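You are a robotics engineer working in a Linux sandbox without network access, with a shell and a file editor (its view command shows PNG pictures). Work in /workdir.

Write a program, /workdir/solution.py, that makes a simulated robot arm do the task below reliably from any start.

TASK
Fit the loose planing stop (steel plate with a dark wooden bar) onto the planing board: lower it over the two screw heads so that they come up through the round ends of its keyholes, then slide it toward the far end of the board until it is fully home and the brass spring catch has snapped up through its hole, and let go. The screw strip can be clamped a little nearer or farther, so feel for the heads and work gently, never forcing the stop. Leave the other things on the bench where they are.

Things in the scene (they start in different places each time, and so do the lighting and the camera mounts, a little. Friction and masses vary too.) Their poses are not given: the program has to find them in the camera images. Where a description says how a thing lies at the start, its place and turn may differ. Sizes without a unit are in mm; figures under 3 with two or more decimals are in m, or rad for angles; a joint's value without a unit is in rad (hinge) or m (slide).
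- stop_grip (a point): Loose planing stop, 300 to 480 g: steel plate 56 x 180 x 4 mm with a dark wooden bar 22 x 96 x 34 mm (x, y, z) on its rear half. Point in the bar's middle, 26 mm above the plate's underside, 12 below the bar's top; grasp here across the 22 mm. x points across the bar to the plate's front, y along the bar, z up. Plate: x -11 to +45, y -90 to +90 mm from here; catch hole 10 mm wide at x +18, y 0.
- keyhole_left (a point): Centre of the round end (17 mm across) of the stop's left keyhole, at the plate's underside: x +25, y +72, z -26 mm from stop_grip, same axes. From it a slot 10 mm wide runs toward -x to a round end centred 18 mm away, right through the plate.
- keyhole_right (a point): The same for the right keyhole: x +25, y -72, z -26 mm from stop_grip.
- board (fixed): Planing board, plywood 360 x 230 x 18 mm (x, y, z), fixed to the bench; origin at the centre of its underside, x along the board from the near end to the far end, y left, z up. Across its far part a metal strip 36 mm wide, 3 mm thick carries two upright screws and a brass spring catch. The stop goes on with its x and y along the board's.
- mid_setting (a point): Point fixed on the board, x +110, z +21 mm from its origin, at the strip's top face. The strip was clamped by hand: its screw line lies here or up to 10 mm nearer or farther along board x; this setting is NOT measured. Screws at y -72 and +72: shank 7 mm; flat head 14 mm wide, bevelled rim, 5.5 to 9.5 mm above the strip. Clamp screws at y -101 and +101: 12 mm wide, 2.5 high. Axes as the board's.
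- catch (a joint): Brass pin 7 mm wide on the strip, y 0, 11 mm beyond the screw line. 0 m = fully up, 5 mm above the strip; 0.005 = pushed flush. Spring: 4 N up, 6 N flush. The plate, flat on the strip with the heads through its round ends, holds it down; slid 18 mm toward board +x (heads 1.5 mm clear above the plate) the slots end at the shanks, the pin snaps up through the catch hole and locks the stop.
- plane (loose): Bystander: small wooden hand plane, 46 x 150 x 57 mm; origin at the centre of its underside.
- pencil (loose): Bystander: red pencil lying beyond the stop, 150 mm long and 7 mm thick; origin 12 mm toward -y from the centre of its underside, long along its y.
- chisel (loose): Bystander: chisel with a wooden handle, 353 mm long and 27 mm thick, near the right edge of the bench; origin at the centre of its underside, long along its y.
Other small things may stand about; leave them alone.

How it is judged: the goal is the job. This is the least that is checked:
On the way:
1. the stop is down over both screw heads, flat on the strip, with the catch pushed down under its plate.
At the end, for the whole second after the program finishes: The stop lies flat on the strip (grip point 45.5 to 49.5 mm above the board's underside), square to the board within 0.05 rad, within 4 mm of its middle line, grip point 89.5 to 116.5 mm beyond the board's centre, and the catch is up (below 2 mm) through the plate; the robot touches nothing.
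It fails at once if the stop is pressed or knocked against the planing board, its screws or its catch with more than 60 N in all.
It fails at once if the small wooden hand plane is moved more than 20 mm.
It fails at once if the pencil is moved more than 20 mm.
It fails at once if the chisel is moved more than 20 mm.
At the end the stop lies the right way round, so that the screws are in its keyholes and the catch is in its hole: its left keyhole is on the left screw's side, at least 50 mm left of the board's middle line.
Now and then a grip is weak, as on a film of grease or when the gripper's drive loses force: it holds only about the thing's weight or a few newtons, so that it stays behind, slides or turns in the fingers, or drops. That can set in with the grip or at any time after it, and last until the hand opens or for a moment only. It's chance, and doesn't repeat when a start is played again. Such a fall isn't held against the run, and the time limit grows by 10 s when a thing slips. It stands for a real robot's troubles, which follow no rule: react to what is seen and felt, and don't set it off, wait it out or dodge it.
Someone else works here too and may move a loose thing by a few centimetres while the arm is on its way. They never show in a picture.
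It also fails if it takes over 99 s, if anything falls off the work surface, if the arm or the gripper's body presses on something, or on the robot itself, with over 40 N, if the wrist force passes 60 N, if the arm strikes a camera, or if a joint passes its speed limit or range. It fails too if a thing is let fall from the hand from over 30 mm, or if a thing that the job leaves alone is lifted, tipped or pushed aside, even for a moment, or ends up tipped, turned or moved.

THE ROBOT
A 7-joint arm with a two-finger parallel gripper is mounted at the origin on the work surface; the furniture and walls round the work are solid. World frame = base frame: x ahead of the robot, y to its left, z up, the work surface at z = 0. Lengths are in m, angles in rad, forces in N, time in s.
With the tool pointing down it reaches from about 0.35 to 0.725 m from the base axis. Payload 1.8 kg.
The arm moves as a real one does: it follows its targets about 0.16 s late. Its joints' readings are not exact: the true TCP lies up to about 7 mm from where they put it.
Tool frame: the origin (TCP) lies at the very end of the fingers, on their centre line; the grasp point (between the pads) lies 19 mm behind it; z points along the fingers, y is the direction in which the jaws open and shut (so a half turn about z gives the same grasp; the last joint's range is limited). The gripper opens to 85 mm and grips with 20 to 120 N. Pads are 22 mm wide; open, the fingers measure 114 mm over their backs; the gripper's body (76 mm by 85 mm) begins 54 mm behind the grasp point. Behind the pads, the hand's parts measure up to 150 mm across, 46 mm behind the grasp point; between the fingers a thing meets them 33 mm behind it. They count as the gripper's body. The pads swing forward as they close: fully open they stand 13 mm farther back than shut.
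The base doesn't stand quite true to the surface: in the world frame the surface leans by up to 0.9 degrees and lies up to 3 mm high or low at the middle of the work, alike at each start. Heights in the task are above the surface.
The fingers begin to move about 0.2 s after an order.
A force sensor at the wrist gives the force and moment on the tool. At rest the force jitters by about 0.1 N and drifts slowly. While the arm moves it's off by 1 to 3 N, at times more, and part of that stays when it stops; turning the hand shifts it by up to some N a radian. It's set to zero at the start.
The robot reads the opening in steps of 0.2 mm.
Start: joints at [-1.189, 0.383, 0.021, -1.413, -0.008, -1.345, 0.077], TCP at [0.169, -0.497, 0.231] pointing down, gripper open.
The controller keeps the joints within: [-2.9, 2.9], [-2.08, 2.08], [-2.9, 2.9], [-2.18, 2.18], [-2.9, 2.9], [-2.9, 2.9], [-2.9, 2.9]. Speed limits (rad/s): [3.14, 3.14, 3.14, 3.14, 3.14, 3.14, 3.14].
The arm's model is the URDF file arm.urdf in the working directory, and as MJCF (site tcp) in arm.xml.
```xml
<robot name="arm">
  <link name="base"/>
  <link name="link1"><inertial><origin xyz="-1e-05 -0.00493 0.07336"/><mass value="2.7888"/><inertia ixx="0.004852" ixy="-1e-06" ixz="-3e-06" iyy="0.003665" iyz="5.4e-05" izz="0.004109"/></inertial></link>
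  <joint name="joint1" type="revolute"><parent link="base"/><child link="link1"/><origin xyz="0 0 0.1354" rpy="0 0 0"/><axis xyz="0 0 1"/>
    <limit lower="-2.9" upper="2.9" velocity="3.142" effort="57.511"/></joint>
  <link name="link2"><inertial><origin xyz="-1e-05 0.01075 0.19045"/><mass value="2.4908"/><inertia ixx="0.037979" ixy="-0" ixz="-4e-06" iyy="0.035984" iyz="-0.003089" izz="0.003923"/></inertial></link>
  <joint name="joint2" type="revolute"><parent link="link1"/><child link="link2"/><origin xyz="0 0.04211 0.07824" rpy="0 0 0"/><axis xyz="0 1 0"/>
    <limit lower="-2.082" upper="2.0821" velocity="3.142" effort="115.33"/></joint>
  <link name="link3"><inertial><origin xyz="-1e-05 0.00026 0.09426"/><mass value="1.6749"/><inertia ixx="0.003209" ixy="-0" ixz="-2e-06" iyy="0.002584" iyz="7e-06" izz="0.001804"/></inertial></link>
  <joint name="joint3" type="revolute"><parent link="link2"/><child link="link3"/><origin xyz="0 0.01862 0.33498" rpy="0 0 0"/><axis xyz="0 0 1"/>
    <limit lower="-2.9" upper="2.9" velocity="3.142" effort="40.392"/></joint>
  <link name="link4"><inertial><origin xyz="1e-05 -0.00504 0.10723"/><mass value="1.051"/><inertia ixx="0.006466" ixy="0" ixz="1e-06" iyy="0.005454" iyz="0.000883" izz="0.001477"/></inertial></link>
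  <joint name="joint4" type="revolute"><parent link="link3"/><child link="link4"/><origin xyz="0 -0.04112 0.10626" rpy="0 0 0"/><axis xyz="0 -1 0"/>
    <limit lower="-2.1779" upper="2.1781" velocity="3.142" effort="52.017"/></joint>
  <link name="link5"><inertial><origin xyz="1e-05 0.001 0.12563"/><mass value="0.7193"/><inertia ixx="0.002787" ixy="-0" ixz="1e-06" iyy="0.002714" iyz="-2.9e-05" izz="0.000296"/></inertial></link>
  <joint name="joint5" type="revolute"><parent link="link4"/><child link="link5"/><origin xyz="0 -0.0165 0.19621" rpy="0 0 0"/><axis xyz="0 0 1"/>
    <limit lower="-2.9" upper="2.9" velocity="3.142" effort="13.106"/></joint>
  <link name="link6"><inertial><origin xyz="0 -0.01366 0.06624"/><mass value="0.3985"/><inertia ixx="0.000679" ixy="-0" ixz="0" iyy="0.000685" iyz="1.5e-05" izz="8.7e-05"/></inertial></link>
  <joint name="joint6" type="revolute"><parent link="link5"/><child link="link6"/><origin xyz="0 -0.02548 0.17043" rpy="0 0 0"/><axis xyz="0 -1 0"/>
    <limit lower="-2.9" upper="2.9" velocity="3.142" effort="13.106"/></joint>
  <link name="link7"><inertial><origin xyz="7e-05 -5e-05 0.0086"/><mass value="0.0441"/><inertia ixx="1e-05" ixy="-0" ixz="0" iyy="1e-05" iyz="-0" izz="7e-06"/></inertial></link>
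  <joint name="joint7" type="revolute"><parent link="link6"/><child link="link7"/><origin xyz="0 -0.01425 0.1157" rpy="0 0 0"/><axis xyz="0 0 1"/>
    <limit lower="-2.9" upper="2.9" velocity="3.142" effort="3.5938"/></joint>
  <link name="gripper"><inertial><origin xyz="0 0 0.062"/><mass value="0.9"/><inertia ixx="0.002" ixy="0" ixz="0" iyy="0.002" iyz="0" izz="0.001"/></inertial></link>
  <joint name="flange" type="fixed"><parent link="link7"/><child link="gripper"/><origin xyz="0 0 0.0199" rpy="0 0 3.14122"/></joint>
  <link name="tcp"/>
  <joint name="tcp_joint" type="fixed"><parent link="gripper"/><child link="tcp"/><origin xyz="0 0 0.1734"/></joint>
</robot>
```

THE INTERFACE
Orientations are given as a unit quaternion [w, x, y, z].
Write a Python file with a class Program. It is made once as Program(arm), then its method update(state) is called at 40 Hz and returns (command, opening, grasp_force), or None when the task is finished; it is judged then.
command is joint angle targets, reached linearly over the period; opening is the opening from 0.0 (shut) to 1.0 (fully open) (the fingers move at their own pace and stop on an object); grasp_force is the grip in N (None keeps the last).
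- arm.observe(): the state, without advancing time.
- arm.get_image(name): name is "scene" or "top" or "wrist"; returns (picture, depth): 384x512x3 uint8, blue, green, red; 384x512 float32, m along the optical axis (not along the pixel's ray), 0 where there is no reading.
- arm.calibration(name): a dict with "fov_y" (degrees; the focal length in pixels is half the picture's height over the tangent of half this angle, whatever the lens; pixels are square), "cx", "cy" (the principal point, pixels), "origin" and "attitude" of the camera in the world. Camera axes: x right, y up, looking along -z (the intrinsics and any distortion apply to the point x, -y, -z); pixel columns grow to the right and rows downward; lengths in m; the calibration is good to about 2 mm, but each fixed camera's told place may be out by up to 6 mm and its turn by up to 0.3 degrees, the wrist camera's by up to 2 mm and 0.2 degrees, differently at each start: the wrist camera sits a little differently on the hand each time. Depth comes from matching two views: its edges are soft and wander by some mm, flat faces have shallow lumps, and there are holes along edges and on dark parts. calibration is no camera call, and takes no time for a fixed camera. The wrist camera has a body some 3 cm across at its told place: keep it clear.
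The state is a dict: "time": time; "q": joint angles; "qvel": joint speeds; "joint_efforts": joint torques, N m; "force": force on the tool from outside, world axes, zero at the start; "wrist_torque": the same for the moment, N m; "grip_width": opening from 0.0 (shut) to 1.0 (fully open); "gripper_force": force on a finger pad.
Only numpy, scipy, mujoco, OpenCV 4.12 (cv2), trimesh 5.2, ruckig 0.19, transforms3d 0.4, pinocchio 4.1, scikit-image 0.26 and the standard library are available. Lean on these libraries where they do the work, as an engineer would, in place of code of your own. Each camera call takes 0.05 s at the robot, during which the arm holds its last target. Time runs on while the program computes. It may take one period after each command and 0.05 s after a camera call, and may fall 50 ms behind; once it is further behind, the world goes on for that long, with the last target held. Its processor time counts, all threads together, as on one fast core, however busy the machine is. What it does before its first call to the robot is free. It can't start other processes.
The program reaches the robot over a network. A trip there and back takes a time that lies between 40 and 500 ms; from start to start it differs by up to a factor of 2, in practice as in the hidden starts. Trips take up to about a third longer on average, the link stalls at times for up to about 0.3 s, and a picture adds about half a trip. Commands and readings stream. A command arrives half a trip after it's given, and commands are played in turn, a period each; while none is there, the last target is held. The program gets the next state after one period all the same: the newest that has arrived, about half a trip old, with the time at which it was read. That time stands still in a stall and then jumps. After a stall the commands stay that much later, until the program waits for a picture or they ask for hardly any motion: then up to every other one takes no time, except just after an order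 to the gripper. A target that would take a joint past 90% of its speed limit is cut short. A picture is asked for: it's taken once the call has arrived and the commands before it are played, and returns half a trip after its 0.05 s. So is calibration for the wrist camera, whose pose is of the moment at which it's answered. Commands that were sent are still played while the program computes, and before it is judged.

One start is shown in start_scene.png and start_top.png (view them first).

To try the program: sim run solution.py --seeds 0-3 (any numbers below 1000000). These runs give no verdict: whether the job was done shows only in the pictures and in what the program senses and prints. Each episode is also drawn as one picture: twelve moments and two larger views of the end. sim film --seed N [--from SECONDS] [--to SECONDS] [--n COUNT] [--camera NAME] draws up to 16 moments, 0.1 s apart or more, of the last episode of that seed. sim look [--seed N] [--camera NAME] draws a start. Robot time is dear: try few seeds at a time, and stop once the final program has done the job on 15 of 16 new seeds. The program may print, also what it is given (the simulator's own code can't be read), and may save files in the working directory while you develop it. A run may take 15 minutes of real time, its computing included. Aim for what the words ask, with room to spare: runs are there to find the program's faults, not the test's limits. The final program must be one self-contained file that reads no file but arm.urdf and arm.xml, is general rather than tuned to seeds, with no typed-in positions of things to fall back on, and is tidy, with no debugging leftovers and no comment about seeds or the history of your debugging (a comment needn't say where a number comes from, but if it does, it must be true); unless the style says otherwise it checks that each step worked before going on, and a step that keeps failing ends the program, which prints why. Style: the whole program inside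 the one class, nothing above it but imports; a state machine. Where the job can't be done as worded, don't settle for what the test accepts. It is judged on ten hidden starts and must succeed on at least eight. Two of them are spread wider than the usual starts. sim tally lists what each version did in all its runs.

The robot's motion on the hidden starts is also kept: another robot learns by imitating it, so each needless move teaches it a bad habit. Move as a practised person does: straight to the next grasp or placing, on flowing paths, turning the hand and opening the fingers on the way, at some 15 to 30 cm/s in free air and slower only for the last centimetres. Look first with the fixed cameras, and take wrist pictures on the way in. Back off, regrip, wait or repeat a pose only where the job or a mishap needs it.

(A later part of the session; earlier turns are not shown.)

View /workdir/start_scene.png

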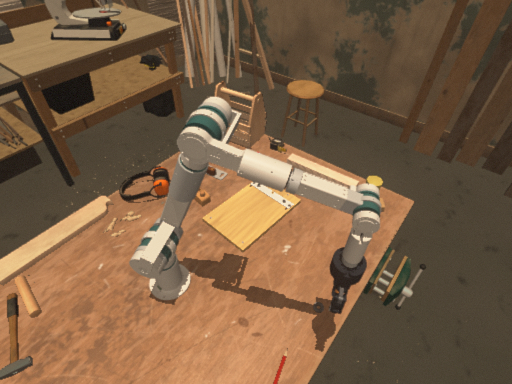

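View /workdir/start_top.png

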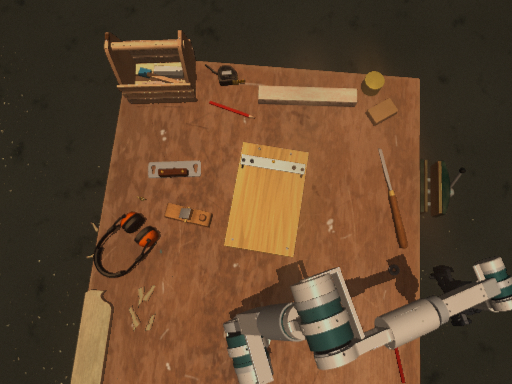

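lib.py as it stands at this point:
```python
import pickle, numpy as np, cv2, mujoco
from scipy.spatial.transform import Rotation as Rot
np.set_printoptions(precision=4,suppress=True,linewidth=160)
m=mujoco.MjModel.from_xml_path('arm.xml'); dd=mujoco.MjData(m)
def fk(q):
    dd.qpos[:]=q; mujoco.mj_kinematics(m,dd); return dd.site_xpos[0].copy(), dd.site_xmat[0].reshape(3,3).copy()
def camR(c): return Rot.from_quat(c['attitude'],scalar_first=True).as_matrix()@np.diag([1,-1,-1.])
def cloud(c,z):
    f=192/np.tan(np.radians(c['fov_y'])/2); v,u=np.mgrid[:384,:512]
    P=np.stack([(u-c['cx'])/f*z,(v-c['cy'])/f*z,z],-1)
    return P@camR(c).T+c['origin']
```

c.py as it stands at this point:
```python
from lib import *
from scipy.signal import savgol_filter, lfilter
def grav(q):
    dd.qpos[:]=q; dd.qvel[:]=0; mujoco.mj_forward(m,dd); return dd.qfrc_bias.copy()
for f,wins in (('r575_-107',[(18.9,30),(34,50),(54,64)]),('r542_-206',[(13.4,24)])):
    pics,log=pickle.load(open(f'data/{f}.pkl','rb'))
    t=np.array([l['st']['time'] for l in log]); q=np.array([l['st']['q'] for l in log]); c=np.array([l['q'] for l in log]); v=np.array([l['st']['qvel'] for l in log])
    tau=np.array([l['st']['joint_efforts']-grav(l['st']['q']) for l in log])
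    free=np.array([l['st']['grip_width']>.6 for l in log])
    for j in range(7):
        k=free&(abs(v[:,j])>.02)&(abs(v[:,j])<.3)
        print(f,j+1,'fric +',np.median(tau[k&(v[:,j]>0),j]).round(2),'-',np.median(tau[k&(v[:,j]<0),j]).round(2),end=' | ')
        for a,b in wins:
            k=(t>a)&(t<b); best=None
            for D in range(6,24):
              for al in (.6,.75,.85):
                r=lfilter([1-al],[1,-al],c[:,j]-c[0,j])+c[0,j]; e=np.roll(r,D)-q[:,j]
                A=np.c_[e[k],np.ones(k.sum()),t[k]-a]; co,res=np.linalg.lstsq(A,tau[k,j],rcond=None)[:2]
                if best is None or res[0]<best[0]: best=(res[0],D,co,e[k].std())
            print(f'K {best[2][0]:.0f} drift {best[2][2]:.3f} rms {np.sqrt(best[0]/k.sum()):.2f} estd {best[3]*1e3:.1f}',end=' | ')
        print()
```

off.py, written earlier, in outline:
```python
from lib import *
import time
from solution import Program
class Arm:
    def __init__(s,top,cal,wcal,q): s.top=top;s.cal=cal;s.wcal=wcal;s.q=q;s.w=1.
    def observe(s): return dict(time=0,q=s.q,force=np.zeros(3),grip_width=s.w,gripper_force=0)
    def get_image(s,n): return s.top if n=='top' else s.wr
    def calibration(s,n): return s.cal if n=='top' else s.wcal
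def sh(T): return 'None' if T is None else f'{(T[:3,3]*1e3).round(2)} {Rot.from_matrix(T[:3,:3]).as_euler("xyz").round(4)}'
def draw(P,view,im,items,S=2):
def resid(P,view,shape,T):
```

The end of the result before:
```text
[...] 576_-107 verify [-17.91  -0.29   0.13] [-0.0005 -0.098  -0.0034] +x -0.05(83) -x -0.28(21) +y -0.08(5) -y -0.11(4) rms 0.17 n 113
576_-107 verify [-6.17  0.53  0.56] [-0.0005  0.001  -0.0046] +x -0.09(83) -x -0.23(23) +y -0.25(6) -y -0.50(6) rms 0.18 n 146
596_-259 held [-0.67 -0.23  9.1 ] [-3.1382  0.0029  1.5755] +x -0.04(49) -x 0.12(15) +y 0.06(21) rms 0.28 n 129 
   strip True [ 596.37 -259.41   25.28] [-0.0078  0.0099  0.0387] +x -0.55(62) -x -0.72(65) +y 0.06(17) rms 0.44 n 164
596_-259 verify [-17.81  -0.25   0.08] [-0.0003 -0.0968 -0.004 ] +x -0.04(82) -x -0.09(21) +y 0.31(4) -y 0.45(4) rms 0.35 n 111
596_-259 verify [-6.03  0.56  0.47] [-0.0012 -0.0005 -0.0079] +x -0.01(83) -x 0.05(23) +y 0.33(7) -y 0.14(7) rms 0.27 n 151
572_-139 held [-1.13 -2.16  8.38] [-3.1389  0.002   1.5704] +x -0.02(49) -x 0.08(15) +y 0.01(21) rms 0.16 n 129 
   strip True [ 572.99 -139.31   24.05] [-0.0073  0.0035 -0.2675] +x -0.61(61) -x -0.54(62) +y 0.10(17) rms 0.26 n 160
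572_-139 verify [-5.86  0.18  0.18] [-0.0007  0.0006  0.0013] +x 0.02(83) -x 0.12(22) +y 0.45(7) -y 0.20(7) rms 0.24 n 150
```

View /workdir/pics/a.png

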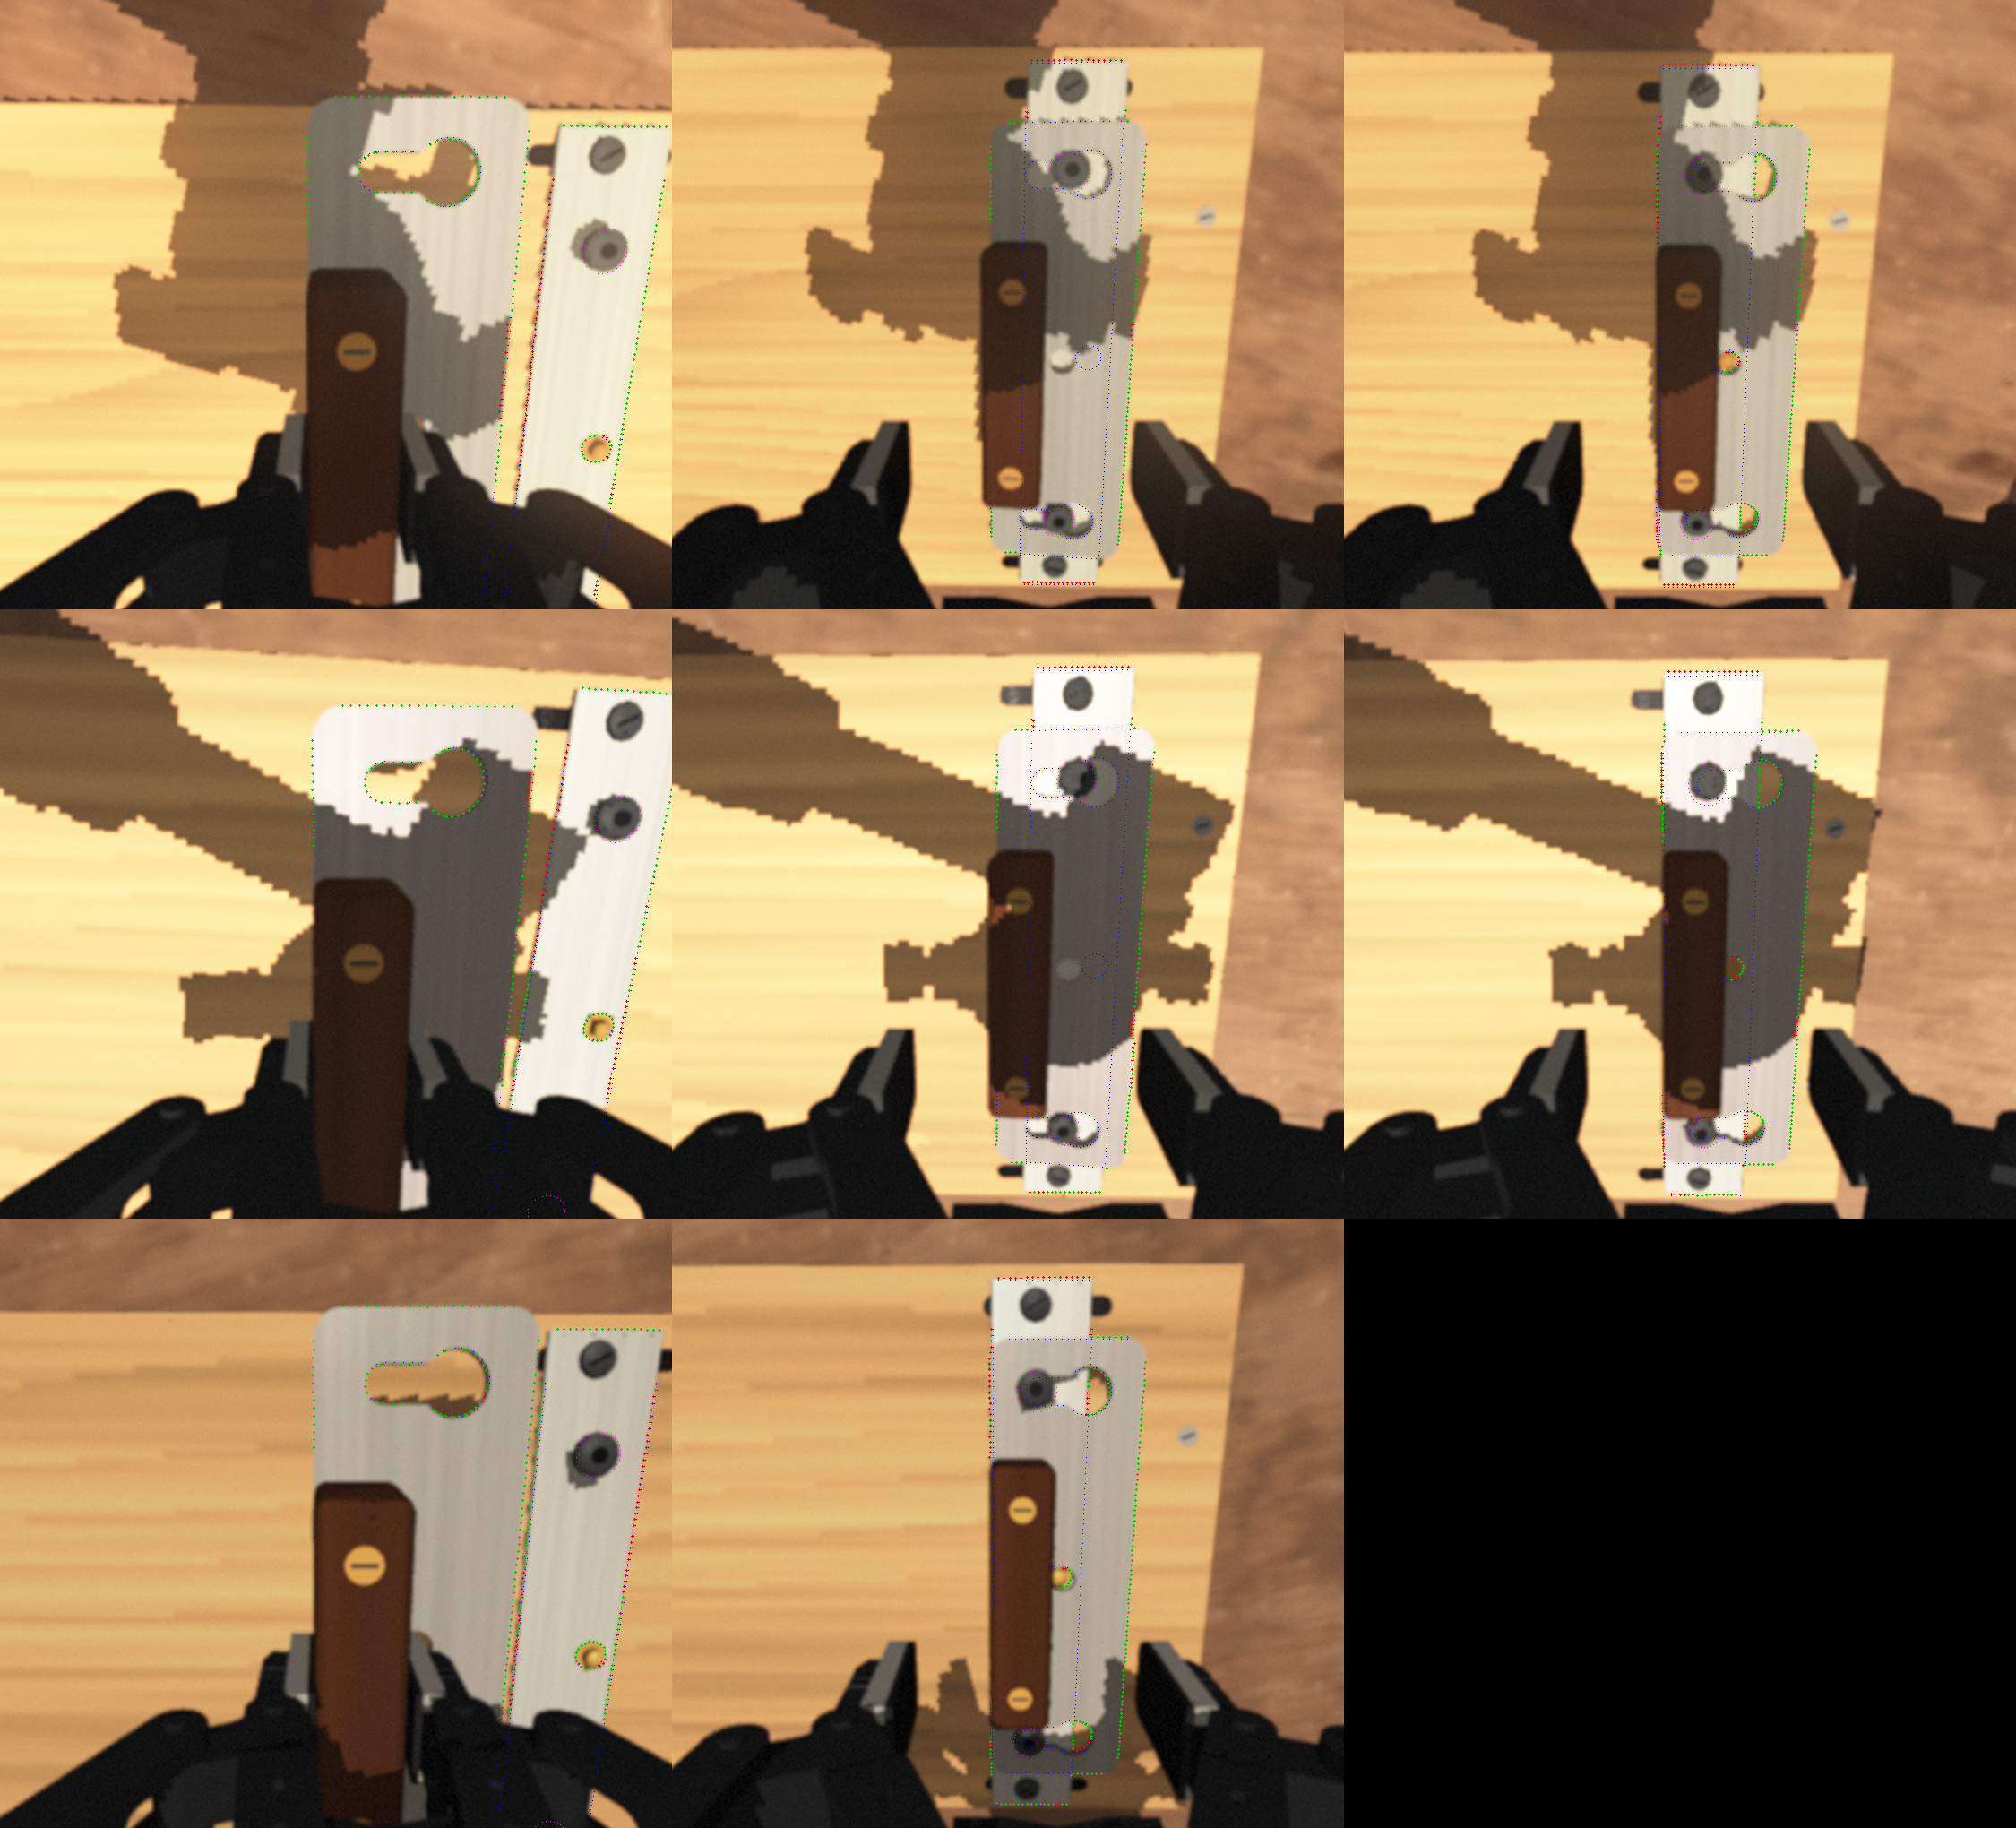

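```bash
cd /workdir; cat > c.py <<'E'
from lib import *
import sys
np.set_printoptions(precision=2)
def grav(q):
    dd.qpos[:]=q; dd.qvel[:]=0; mujoco.mj_forward(m,dd); return dd.qfrc_bias.copy()
def jac(q):
    fk(q); mujoco.mj_comPos(m,dd); J=np.zeros((6,7)); mujoco.mj_jacSite(m,dd,J[:3],J[3:],0); return J
for f,a,b in (('576_-107',12.6,17.5),('596_-259',13,17.3)):
  pics,log=pickle.load(open(f'data/r{f}.pkl','rb')); i0=[i for i,l in enumerate(log) if l['name']=='slide'][0]; q0=log[i0]['st']['q']
  print(jac(q0)[:3])
  for i,l in enumerate(log):
    s=l['st']
    if a<s['time']<b and (i%4==0 if 0<i-i0<45 else i%16==0):
        print(l['name'][:3],f"{s['time']:.1f}",((l['q']-q0)*1e3).round(1),((s['q']-q0)*1e3).round(1),(s['joint_efforts']-grav(s['q'])).round(2),l['load'].round(1),l['on'][:2]*1e3)
E
python c.py
```

```text
[[ 0.11 -0.18  0.15  0.52  0.    0.31  0.  ]
 [ 0.55  0.03  0.54 -0.07  0.25 -0.04  0.  ]
 [-0.   -0.56 -0.05  0.29 -0.03 -0.   -0.  ]]
low 12.8 [ -0.5  -8.2  -0.    4.5   0.4 -15.2   1.8] [ -0.5 -11.9  -0.1   7.    0.4 -21.3   1.6] [ 1.45  3.09 -1.07 -1.23 -0.62  0.49  0.16] [0.  0.1 0.2] [-25.04  -0.13]
low 13.2 [-0.6 -4.8 -0.   2.3  0.2 -9.5  1.9] [  0.7  -8.5  -0.1   4.6   0.8 -16.    1.8] [ 1.08  3.17 -0.92 -1.19 -0.57  0.59  0.12] [0.  0.4 0.3] [-24.82   0.72]
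low 13.6 [-0.6 -2.1 -0.   0.6  0.1 -5.2  2. ] [  1.6  -6.3  -0.2   3.1   0.1 -11.2   2.1] [-1.38  5.2  -0.88 -1.65 -0.61  1.05  0.04] [-1.2  0.8  4.1] [-24.37   0.87]
low 14.0 [-0.6  1.2 -0.  -1.4 -0.1  0.1  2.2] [ 1.8 -2.6 -0.2  1.2 -1.1 -4.8 -1.2] [-1.41  5.36 -0.7  -2.14 -0.32  0.67  0.12] [-0.8  0.7  4.6] [-24.05   0.59]
low 14.4 [-0.6  2.3 -0.  -2.2 -0.2  2.   2.2] [ 0.1 -0.1  0.  -0.1  0.2 -0.3 -0.7] [-2.07  7.39 -0.62 -3.36 -0.39  0.54  0.19] [-0.2  1.5  7.3] [-24.04   0.13]
sli 14.5 [-0.1  3.5 -0.   0.  -0.2  1.   2.7] [-0.1  0.  -0.   0.  -0.   0.1  0.1] [-2.14  8.43 -0.71 -3.93 -0.45  0.78  0.22] [-0.5  1.9  9.8] [-23.95  -0.07]
sli 14.6 [ 0.9  5.8 -0.   4.4 -0.2 -1.1  3.6] [-0.2  0.1 -0.   0.  -0.1  0.4  0.1] [-2.07  8.93 -0.75 -4.13 -0.44  0.85  0.09] [-0.9  2.1 11.3] [-23.89  -0.21]
sli 14.7 [ 1.9  8.1 -0.   8.8 -0.2 -3.2  4.5] [-0.2  0.  -0.1 -0.1 -0.2  0.8  0.2] [-2.12  9.15 -0.59 -3.95 -0.46  0.77  0.19] [-0.9  2.1 12. ] [-23.88  -0.24]
sli 14.8 [ 2.9 10.4 -0.  13.2 -0.2 -5.3  5.5] [-0.2 -0.  -0.  -0.2 -0.2  0.8  0.2] [-1.52  9.62 -0.65 -3.04 -0.4   0.82  0.12] [-0.9  2.  12.7] [-23.88  -0.23]
sli 14.9 [ 3.9 12.6 -0.  17.6 -0.2 -7.5  6.4] [-0.1  0.2 -0.1  0.1 -0.3  0.5  0.4] [ 0.42 10.74 -0.29  0.53 -0.23  0.32  0.1 ] [-1.2  2.4 14.1] [-23.87  -0.24]
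sli 15.0 [ 5.  14.8 -0.  22.  -0.2 -9.6  7.4] [ 0.1  2.1 -0.3  3.5 -2.5 -0.4  1.3] [ 1.22  9.31 -0.08  1.03 -0.14  0.1   0.16] [-1.7  1.2 13.5] [-22.93  -1.28]
sli 15.1 [  6.2  17.   -0.   26.2  -0.2 -11.7   8.6] [ 0.6  4.7 -0.5  8.6 -3.5 -3.3  2.5] [ 1.35  9.01 -0.07  1.4   0.03  0.27  0.02] [-2.1  0.6 12.5] [-21.75  -1.82]
sli 15.2 [  7.4  19.1  -0.   30.3  -0.2 -13.7   9.7] [ 0.7  6.6 -0.5 12.2 -2.5 -7.1  4.7] [1.39 9.46 0.02 1.97 0.02 0.7  0.07] [-3.6  1.4 13.2] [-21.28  -1.74]
sli 15.3 [  8.4  20.8  -0.   33.6  -0.2 -15.3  10.7] [  2.2   8.9  -0.6  16.5  -3.4 -11.   12.8] [ 1.25  9.87 -0.06  2.57  0.03  1.12  0.15] [-4.6  2.5 14. ] [-20.51  -1.52]
sli 15.4 [  9.1  21.8  -0.   35.6  -0.2 -16.3  11.3] [  2.2  10.6  -0.7  20.   -2.4 -15.   12.2] [ 1.38 10.6   0.03  3.14  0.03  1.52  0.09] [-6.7  2.9 16.1] [-20.22  -1.43]
sli 15.5 [  9.6  22.2  -0.   36.6  -0.2 -16.9  11.8] [  2.3  12.2  -0.8  23.   -1.9 -18.8  12.1] [ 1.32 11.12  0.18  3.72 -0.01  1.99  0.05] [-8.8  4.3 17.8] [-20.08  -1.4 ]
sli 15.6 [ 10.   22.4  -0.   37.3  -0.2 -17.4  12.1] [  3.6  13.9  -2.4  26.3  -1.  -22.6  11.9] [ 1.21 11.51  0.28  4.25  0.08  2.5   0.21] [-10.6   5.   19. ] [-19.93  -1.38]
sli 16.0 [ 11.1  22.1  -0.   37.8  -0.2 -18.3  13.2] [  9.5  17.7  -9.3  33.2   1.4 -30.1  10.5] [ 0.99 11.95  0.36  5.24  0.02  3.1   0.13] [-13.5   6.9  20.9] [-19.77  -1.38]
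sli 16.4 [ 12.   21.2  -0.   37.4  -0.2 -18.7  14.1] [ 10.5  18.1 -10.   33.8   0.8 -30.9  11.4] [ 1.26 11.19  0.36  5.58  0.07  3.06  0.19] [-13.3   6.4  19.9] [-19.75  -1.4 ]
sli 16.8 [ 13.   20.3  -0.   36.8  -0.1 -19.   15. ] [ 10.9  18.1 -10.   33.9   0.  -31.   12.2] [1.46 9.71 0.39 5.18 0.05 3.03 0.14] [-13.    6.   19.3] [-19.75  -1.39]
sli 17.2 [ 13.9  19.5  -0.   36.3  -0.1 -19.3  15.9] [ 11.   18.1 -10.   33.9  -0.3 -31.1  12.8] [1.39 8.35 0.32 4.71 0.06 2.98 0.2 ] [-12.7   5.8  19.1] [-19.74  -1.42]
[[ 0.26 -0.17  0.27  0.46  0.07  0.29 -0.  ]
 [ 0.57  0.07  0.51 -0.18  0.26 -0.1   0.  ]
 [-0.   -0.63 -0.06  0.32 -0.04 -0.    0.  ]]
low 13.4 [-0.3 -3.8 -0.2  2.1 -0.2 -9.2  1.8] [  1.   -7.1  -0.1   4.5   1.1 -15.5   1.6] [ 0.51  3.56  0.32 -1.18 -0.63  0.68 -0.04] [-0.4  0.9  0.5] [-24.7    1.15]
low 13.8 [-0.3 -1.9 -0.2  0.6 -0.3 -5.9  1.9] [  1.8  -5.7  -0.2   3.2  -0.1 -11.8   1.9] [-1.78  5.92  0.31 -1.63 -0.58  1.3   0.07] [-2.3  1.8  4.8] [-24.38   1.13]
low 14.2 [-0.4  0.9 -0.2 -1.4 -0.5 -1.   2.1] [ 2.1 -2.4 -0.2  1.2 -1.4 -5.5  1.5] [-1.49  5.92  0.31 -1.97 -0.51  0.79  0.12] [-1.9  1.7  5. ] [-23.9   0.9]
low 14.6 [-0.4  2.2 -0.2 -2.4 -0.6  1.1  2.1] [ 0.1 -0.2 -0.1 -0.2  0.2  0.2 -1.6] [-1.81  7.38  0.24 -3.31 -0.51  0.48  0.12] [-0.1  1.6  6.1] [-23.66   0.06]
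sli 14.8 [ 0.3  4.1 -0.2  1.4 -0.6 -0.6  2.7] [ 0.  -0.1 -0.  -0.2 -0.1  0.2  0.1] [-2.19  9.51  0.09 -4.28 -0.58  0.35  0.16] [-0.3  2.1 10.1] [-23.68  -0.03]
sli 14.9 [ 1.2  6.7 -0.2  6.4 -0.6 -3.1  3.5] [ 0.1 -0.1 -0.  -0.3 -0.1  0.3  0.1] [-2.18  9.84  0.12 -4.37 -0.65  0.41  0.23] [-0.4  2.2 11. ] [-23.68  -0.02]
sli 15.0 [ 2.1  9.3 -0.2 11.5 -0.6 -5.7  4.3] [ 0.  -0.1  0.  -0.3 -0.1  0.4  0.1] [-2.2   9.96  0.11 -4.37 -0.67  0.43  0.07] [-0.3  2.2 11.2] [-23.68  -0.02]
sli 15.1 [ 3.  11.9 -0.2 16.6 -0.6 -8.2  5.1] [ 0.  -0.1  0.  -0.3 -0.1  0.4  0.1] [-1.82 10.38  0.13 -3.82 -0.69  0.48  0.15] [-0.3  2.1 11.3] [-23.67  -0.02]
sli 15.2 [  3.9  14.4  -0.2  21.7  -0.5 -10.7   5.8] [ 0.1  0.1 -0.  -0.  -0.3  0.   0.3] [ 0.39 11.24 -0.08 -0.27 -0.37  0.12  0.12] [-0.2  2.3 12.8] [-23.69  -0.03]
sli 15.3 [  4.9  17.   -0.2  26.8  -0.5 -13.3   6.7] [ 0.3  2.2 -0.3  4.  -2.2 -2.3  1.2] [ 1.02 10.13 -0.05  0.67 -0.02 -0.01  0.21] [-1.9  2.4 13.2] [-23.06  -0.92]
sli 15.4 [  6.   19.5  -0.2  31.7  -0.5 -15.7   7.6] [ 0.7  4.9 -0.5  9.1 -3.4 -5.3  2.4] [ 1.33  9.87 -0.07  1.22  0.15  0.22  0.09] [-2.1  1.6 12.2] [-22.12  -1.59]
sli 15.5 [  7.   21.5  -0.2  35.8  -0.5 -17.8   8.5] [ 0.6  7.4 -0.4 14.4 -1.6 -9.3 12.9] [ 1.41 10.31 -0.11  1.59  0.14  0.62  0.1 ] [-3.5  2.6 13. ] [-21.19  -1.54]
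sli 15.6 [  7.7  22.8  -0.2  38.5  -0.5 -19.2   9.2] [  1.5   9.4  -0.7  18.4  -2.8 -13.9  15.1] [ 1.4  11.03 -0.1   2.27  0.12  1.16  0.11] [-5.3  3.2 14. ] [-21.    -1.56]
sli 15.7 [  8.2  23.4  -0.2  39.8  -0.5 -19.9   9.6] [  1.7  11.4  -0.7  22.6  -2.5 -19.   15.6] [ 1.39 11.75 -0.14  2.89  0.18  1.75  0.13] [-7.7  4.5 16.4] [-20.86  -1.53]
sli 15.8 [  8.6  23.7  -0.2  40.6  -0.5 -20.4  10. ] [  2.5  13.6  -1.3  27.   -2.7 -24.1  16.5] [ 1.33 12.37  0.37  3.47  0.2   2.37  0.1 ] [-9.5  5.3 17.8] [-20.66  -1.47]
sli 16.2 [  9.7  23.6  -0.2  41.5  -0.5 -21.4  11. ] [  6.6  18.3  -6.2  36.1  -1.  -34.   16. ] [ 1.18 13.05  0.57  4.68  0.21  3.34  0.18] [-14.1   7.4  20.6] [-20.41  -1.46]
sli 16.6 [ 10.6  22.8  -0.2  41.1  -0.4 -21.8  11.9] [  8.5  19.2  -8.4  37.7  -0.7 -35.5  16.1] [ 1.4  12.52  0.54  4.93  0.2   3.32  0.12] [-14.    7.1  19.9] [-20.37  -1.47]
sli 17.0 [ 11.4  21.9  -0.2  40.3  -0.4 -21.9  12.8] [  8.5  19.2  -8.5  37.7  -0.7 -35.5  16.1] [ 1.32 11.16  0.51  4.64  0.35  3.18  0.12] [-13.5   7.   19.5] [-20.37  -1.49]
```

```bash
cd /workdir; cat > c.py <<'E'
from off import *
def grav(q):
    dd.qpos[:]=q; dd.qvel[:]=0; mujoco.mj_forward(m,dd); return dd.qfrc_bias.copy()
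A=Arm(None,None,None,np.array([-1.189, 0.383, 0.021, -1.413, -0.008, -1.345, 0.077])); P=Program(A)
for pos in ([.55,-.12,.04],[.45,-.05,.04],[.62,-.3,.04],[.55,.4,.08],[.38,.1,.02]):
  for q3 in (-.5,-.35,0,.35,.5):
    P.q=np.array([0,.6,q3,-1.5,0,-1,-1.5]); T=P._pose(pos,1.57)@np.diag([1,-1,-1,1])
    for i in range(60): P._command(T)
    J=P._jacobian(P.q)
    print(pos,P.q.round(2),grav(P.q).round(2),round(P._wrist_turn(T),2),(np.linalg.norm(P._forward(P.q)[:3,3]-pos)*1e3).round(2),J[:3,2].round(2))
E
python c.py
```

```text
[0.55, -0.12, 0.04] [ 0.14  0.79 -0.5  -1.45  0.41 -1.01 -2.02] [  0.   -22.74  -4.09   6.25  -0.43   0.     0.  ] 1.78 0.0 [ 0.11  0.52 -0.18]
[0.55, -0.12, 0.04] [ 0.06  0.73 -0.35 -1.48  0.28 -0.98 -1.93] [  0.   -22.43  -3.22   6.45  -0.43   0.    -0.  ] 1.78 0.0 [ 0.13  0.53 -0.14]
[0.55, -0.12, 0.04] [-0.15  0.65  0.   -1.56 -0.   -0.94 -1.72] [  0.   -21.8   -1.3    6.62  -0.41   0.    -0.  ] 1.78 0.0 [ 0.16  0.54 -0.06]
[0.55, -0.12, 0.04] [-0.39  0.61  0.35 -1.63 -0.24 -0.94 -1.52] [  0.   -21.11   0.46   6.52  -0.42   0.    -0.  ] 1.78 0.0 [0.18 0.52 0.02]
[0.55, -0.12, 0.04] [-0.49  0.61  0.5  -1.66 -0.34 -0.96 -1.44] [  0.   -20.79   1.18   6.42  -0.42   0.     0.  ] 1.78 0.0 [0.19 0.52 0.05]
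[0.45, -0.05, 0.04] [ 0.33  0.59 -0.5  -1.81  0.37 -0.84 -1.92] [  0.   -17.83  -3.16   5.55  -0.38   0.     0.  ] 1.68 0.0 [ 0.06  0.48 -0.14]
[0.45, -0.05, 0.04] [ 0.23  0.54 -0.35 -1.84  0.25 -0.81 -1.82] [  0.   -17.49  -2.42   5.67  -0.37   0.    -0.  ] 1.68 0.0 [ 0.07  0.48 -0.11]
[0.45, -0.05, 0.04] [-0.03  0.45  0.   -1.91 -0.   -0.78 -1.6 ] [  0.   -16.82  -0.94   5.76  -0.36   0.    -0.  ] 1.68 0.0 [ 0.1   0.48 -0.04]
[0.45, -0.05, 0.04] [-0.3   0.41  0.35 -1.98 -0.2  -0.78 -1.41] [  0.   -16.06   0.24   5.73  -0.36   0.     0.  ] 1.68 0.0 [0.12 0.46 0.01]
[0.45, -0.05, 0.04] [-0.42  0.41  0.5  -2.01 -0.27 -0.79 -1.33] [  0.   -15.67   0.69   5.71  -0.36   0.     0.  ] 1.68 0.0 [0.12 0.45 0.03]
[0.62, -0.3, 0.04] [-0.2   1.04 -0.5  -0.94  0.45 -1.26 -2.19] [  0.   -28.19  -4.37   6.96  -0.49   0.     0.  ] 2.02 0.0 [ 0.21  0.46 -0.2 ]
[0.62, -0.3, 0.04] [-0.25  0.99 -0.35 -0.97  0.31 -1.23 -2.13] [  0.   -27.96  -3.63   7.31  -0.48   0.    -0.  ] 2.02 0.0 [ 0.23  0.47 -0.16]
[0.62, -0.3, 0.04] [-0.4   0.91  0.   -1.05 -0.   -1.19 -1.97] [  0.   -27.45  -1.69   7.62  -0.48   0.     0.  ] 2.02 0.0 [ 0.27  0.49 -0.08]
[0.62, -0.3, 0.04] [-0.57  0.87  0.35 -1.13 -0.29 -1.19 -1.8 ] [  0.   -26.92   0.39   7.37  -0.48   0.    -0.  ] 2.02 0.0 [0.3  0.49 0.02]
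[0.62, -0.3, 0.04] [-0.65  0.87  0.5  -1.16 -0.4  -1.21 -1.73] [  0.   -26.69   1.31   7.14  -0.48   0.    -0.  ] 2.02 0.0 [0.31 0.48 0.06]
[0.55, 0.4, 0.08] [ 0.88  0.98 -0.5  -0.94  0.42 -1.31 -1.1 ] [  0.   -27.49  -4.21   7.17  -0.5    0.    -0.  ] 0.94 0.0 [-0.29  0.4  -0.19]
[0.55, 0.4, 0.08] [ 0.83  0.93 -0.35 -0.97  0.29 -1.28 -1.04] [  0.   -27.24  -3.49   7.5   -0.49   0.     0.  ] 0.94 0.0 [-0.29  0.43 -0.16]
[0.55, 0.4, 0.08] [ 0.68  0.85  0.   -1.04 -0.   -1.25 -0.89] [  0.   -26.69  -1.62   7.78  -0.49  -0.    -0.  ] 0.94 0.0 [-0.3   0.47 -0.07]
[0.55, 0.4, 0.08] [ 0.51  0.81  0.35 -1.12 -0.26 -1.25 -0.73] [  0.   -26.14   0.37   7.56  -0.49  -0.     0.  ] 0.94 0.0 [-0.29  0.48  0.02]
[0.55, 0.4, 0.08] [ 0.43  0.81  0.5  -1.16 -0.37 -1.27 -0.66] [  0.   -25.9    1.23   7.35  -0.49  -0.     0.  ] 0.94 0.0 [-0.28  0.49  0.05]
[0.38, 0.1, 0.02] [ 0.73  0.53 -0.5  -1.99  0.38 -0.71 -1.58] [  0.   -15.7   -2.74   4.79  -0.33   0.     0.  ] 1.31 0.0 [-0.11  0.44 -0.12]
[0.38, 0.1, 0.02] [ 0.62  0.48 -0.35 -2.03  0.25 -0.68 -1.46] [  0.   -15.34  -2.08   4.89  -0.32   0.    -0.  ] 1.31 0.0 [-0.1   0.44 -0.09]
[0.38, 0.1, 0.02] [ 0.35  0.39  0.   -2.1  -0.   -0.65 -1.22] [  0.   -14.64  -0.83   4.96  -0.31   0.     0.  ] 1.31 0.0 [-0.07  0.44 -0.04]
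[0.38, 0.1, 0.02] [ 0.06  0.35  0.35 -2.16 -0.2  -0.65 -1.02] [  0.   -13.94   0.12   5.04  -0.32   0.02  -0.  ] 1.31 6.45 [-0.04  0.43  0.01]
[0.38, 0.1, 0.02] [-0.06  0.35  0.5  -2.16 -0.27 -0.66 -0.94] [  0.   -13.77   0.5    5.26  -0.34   0.08  -0.  ] 1.31 24.33 [-0.04  0.44  0.02]
```

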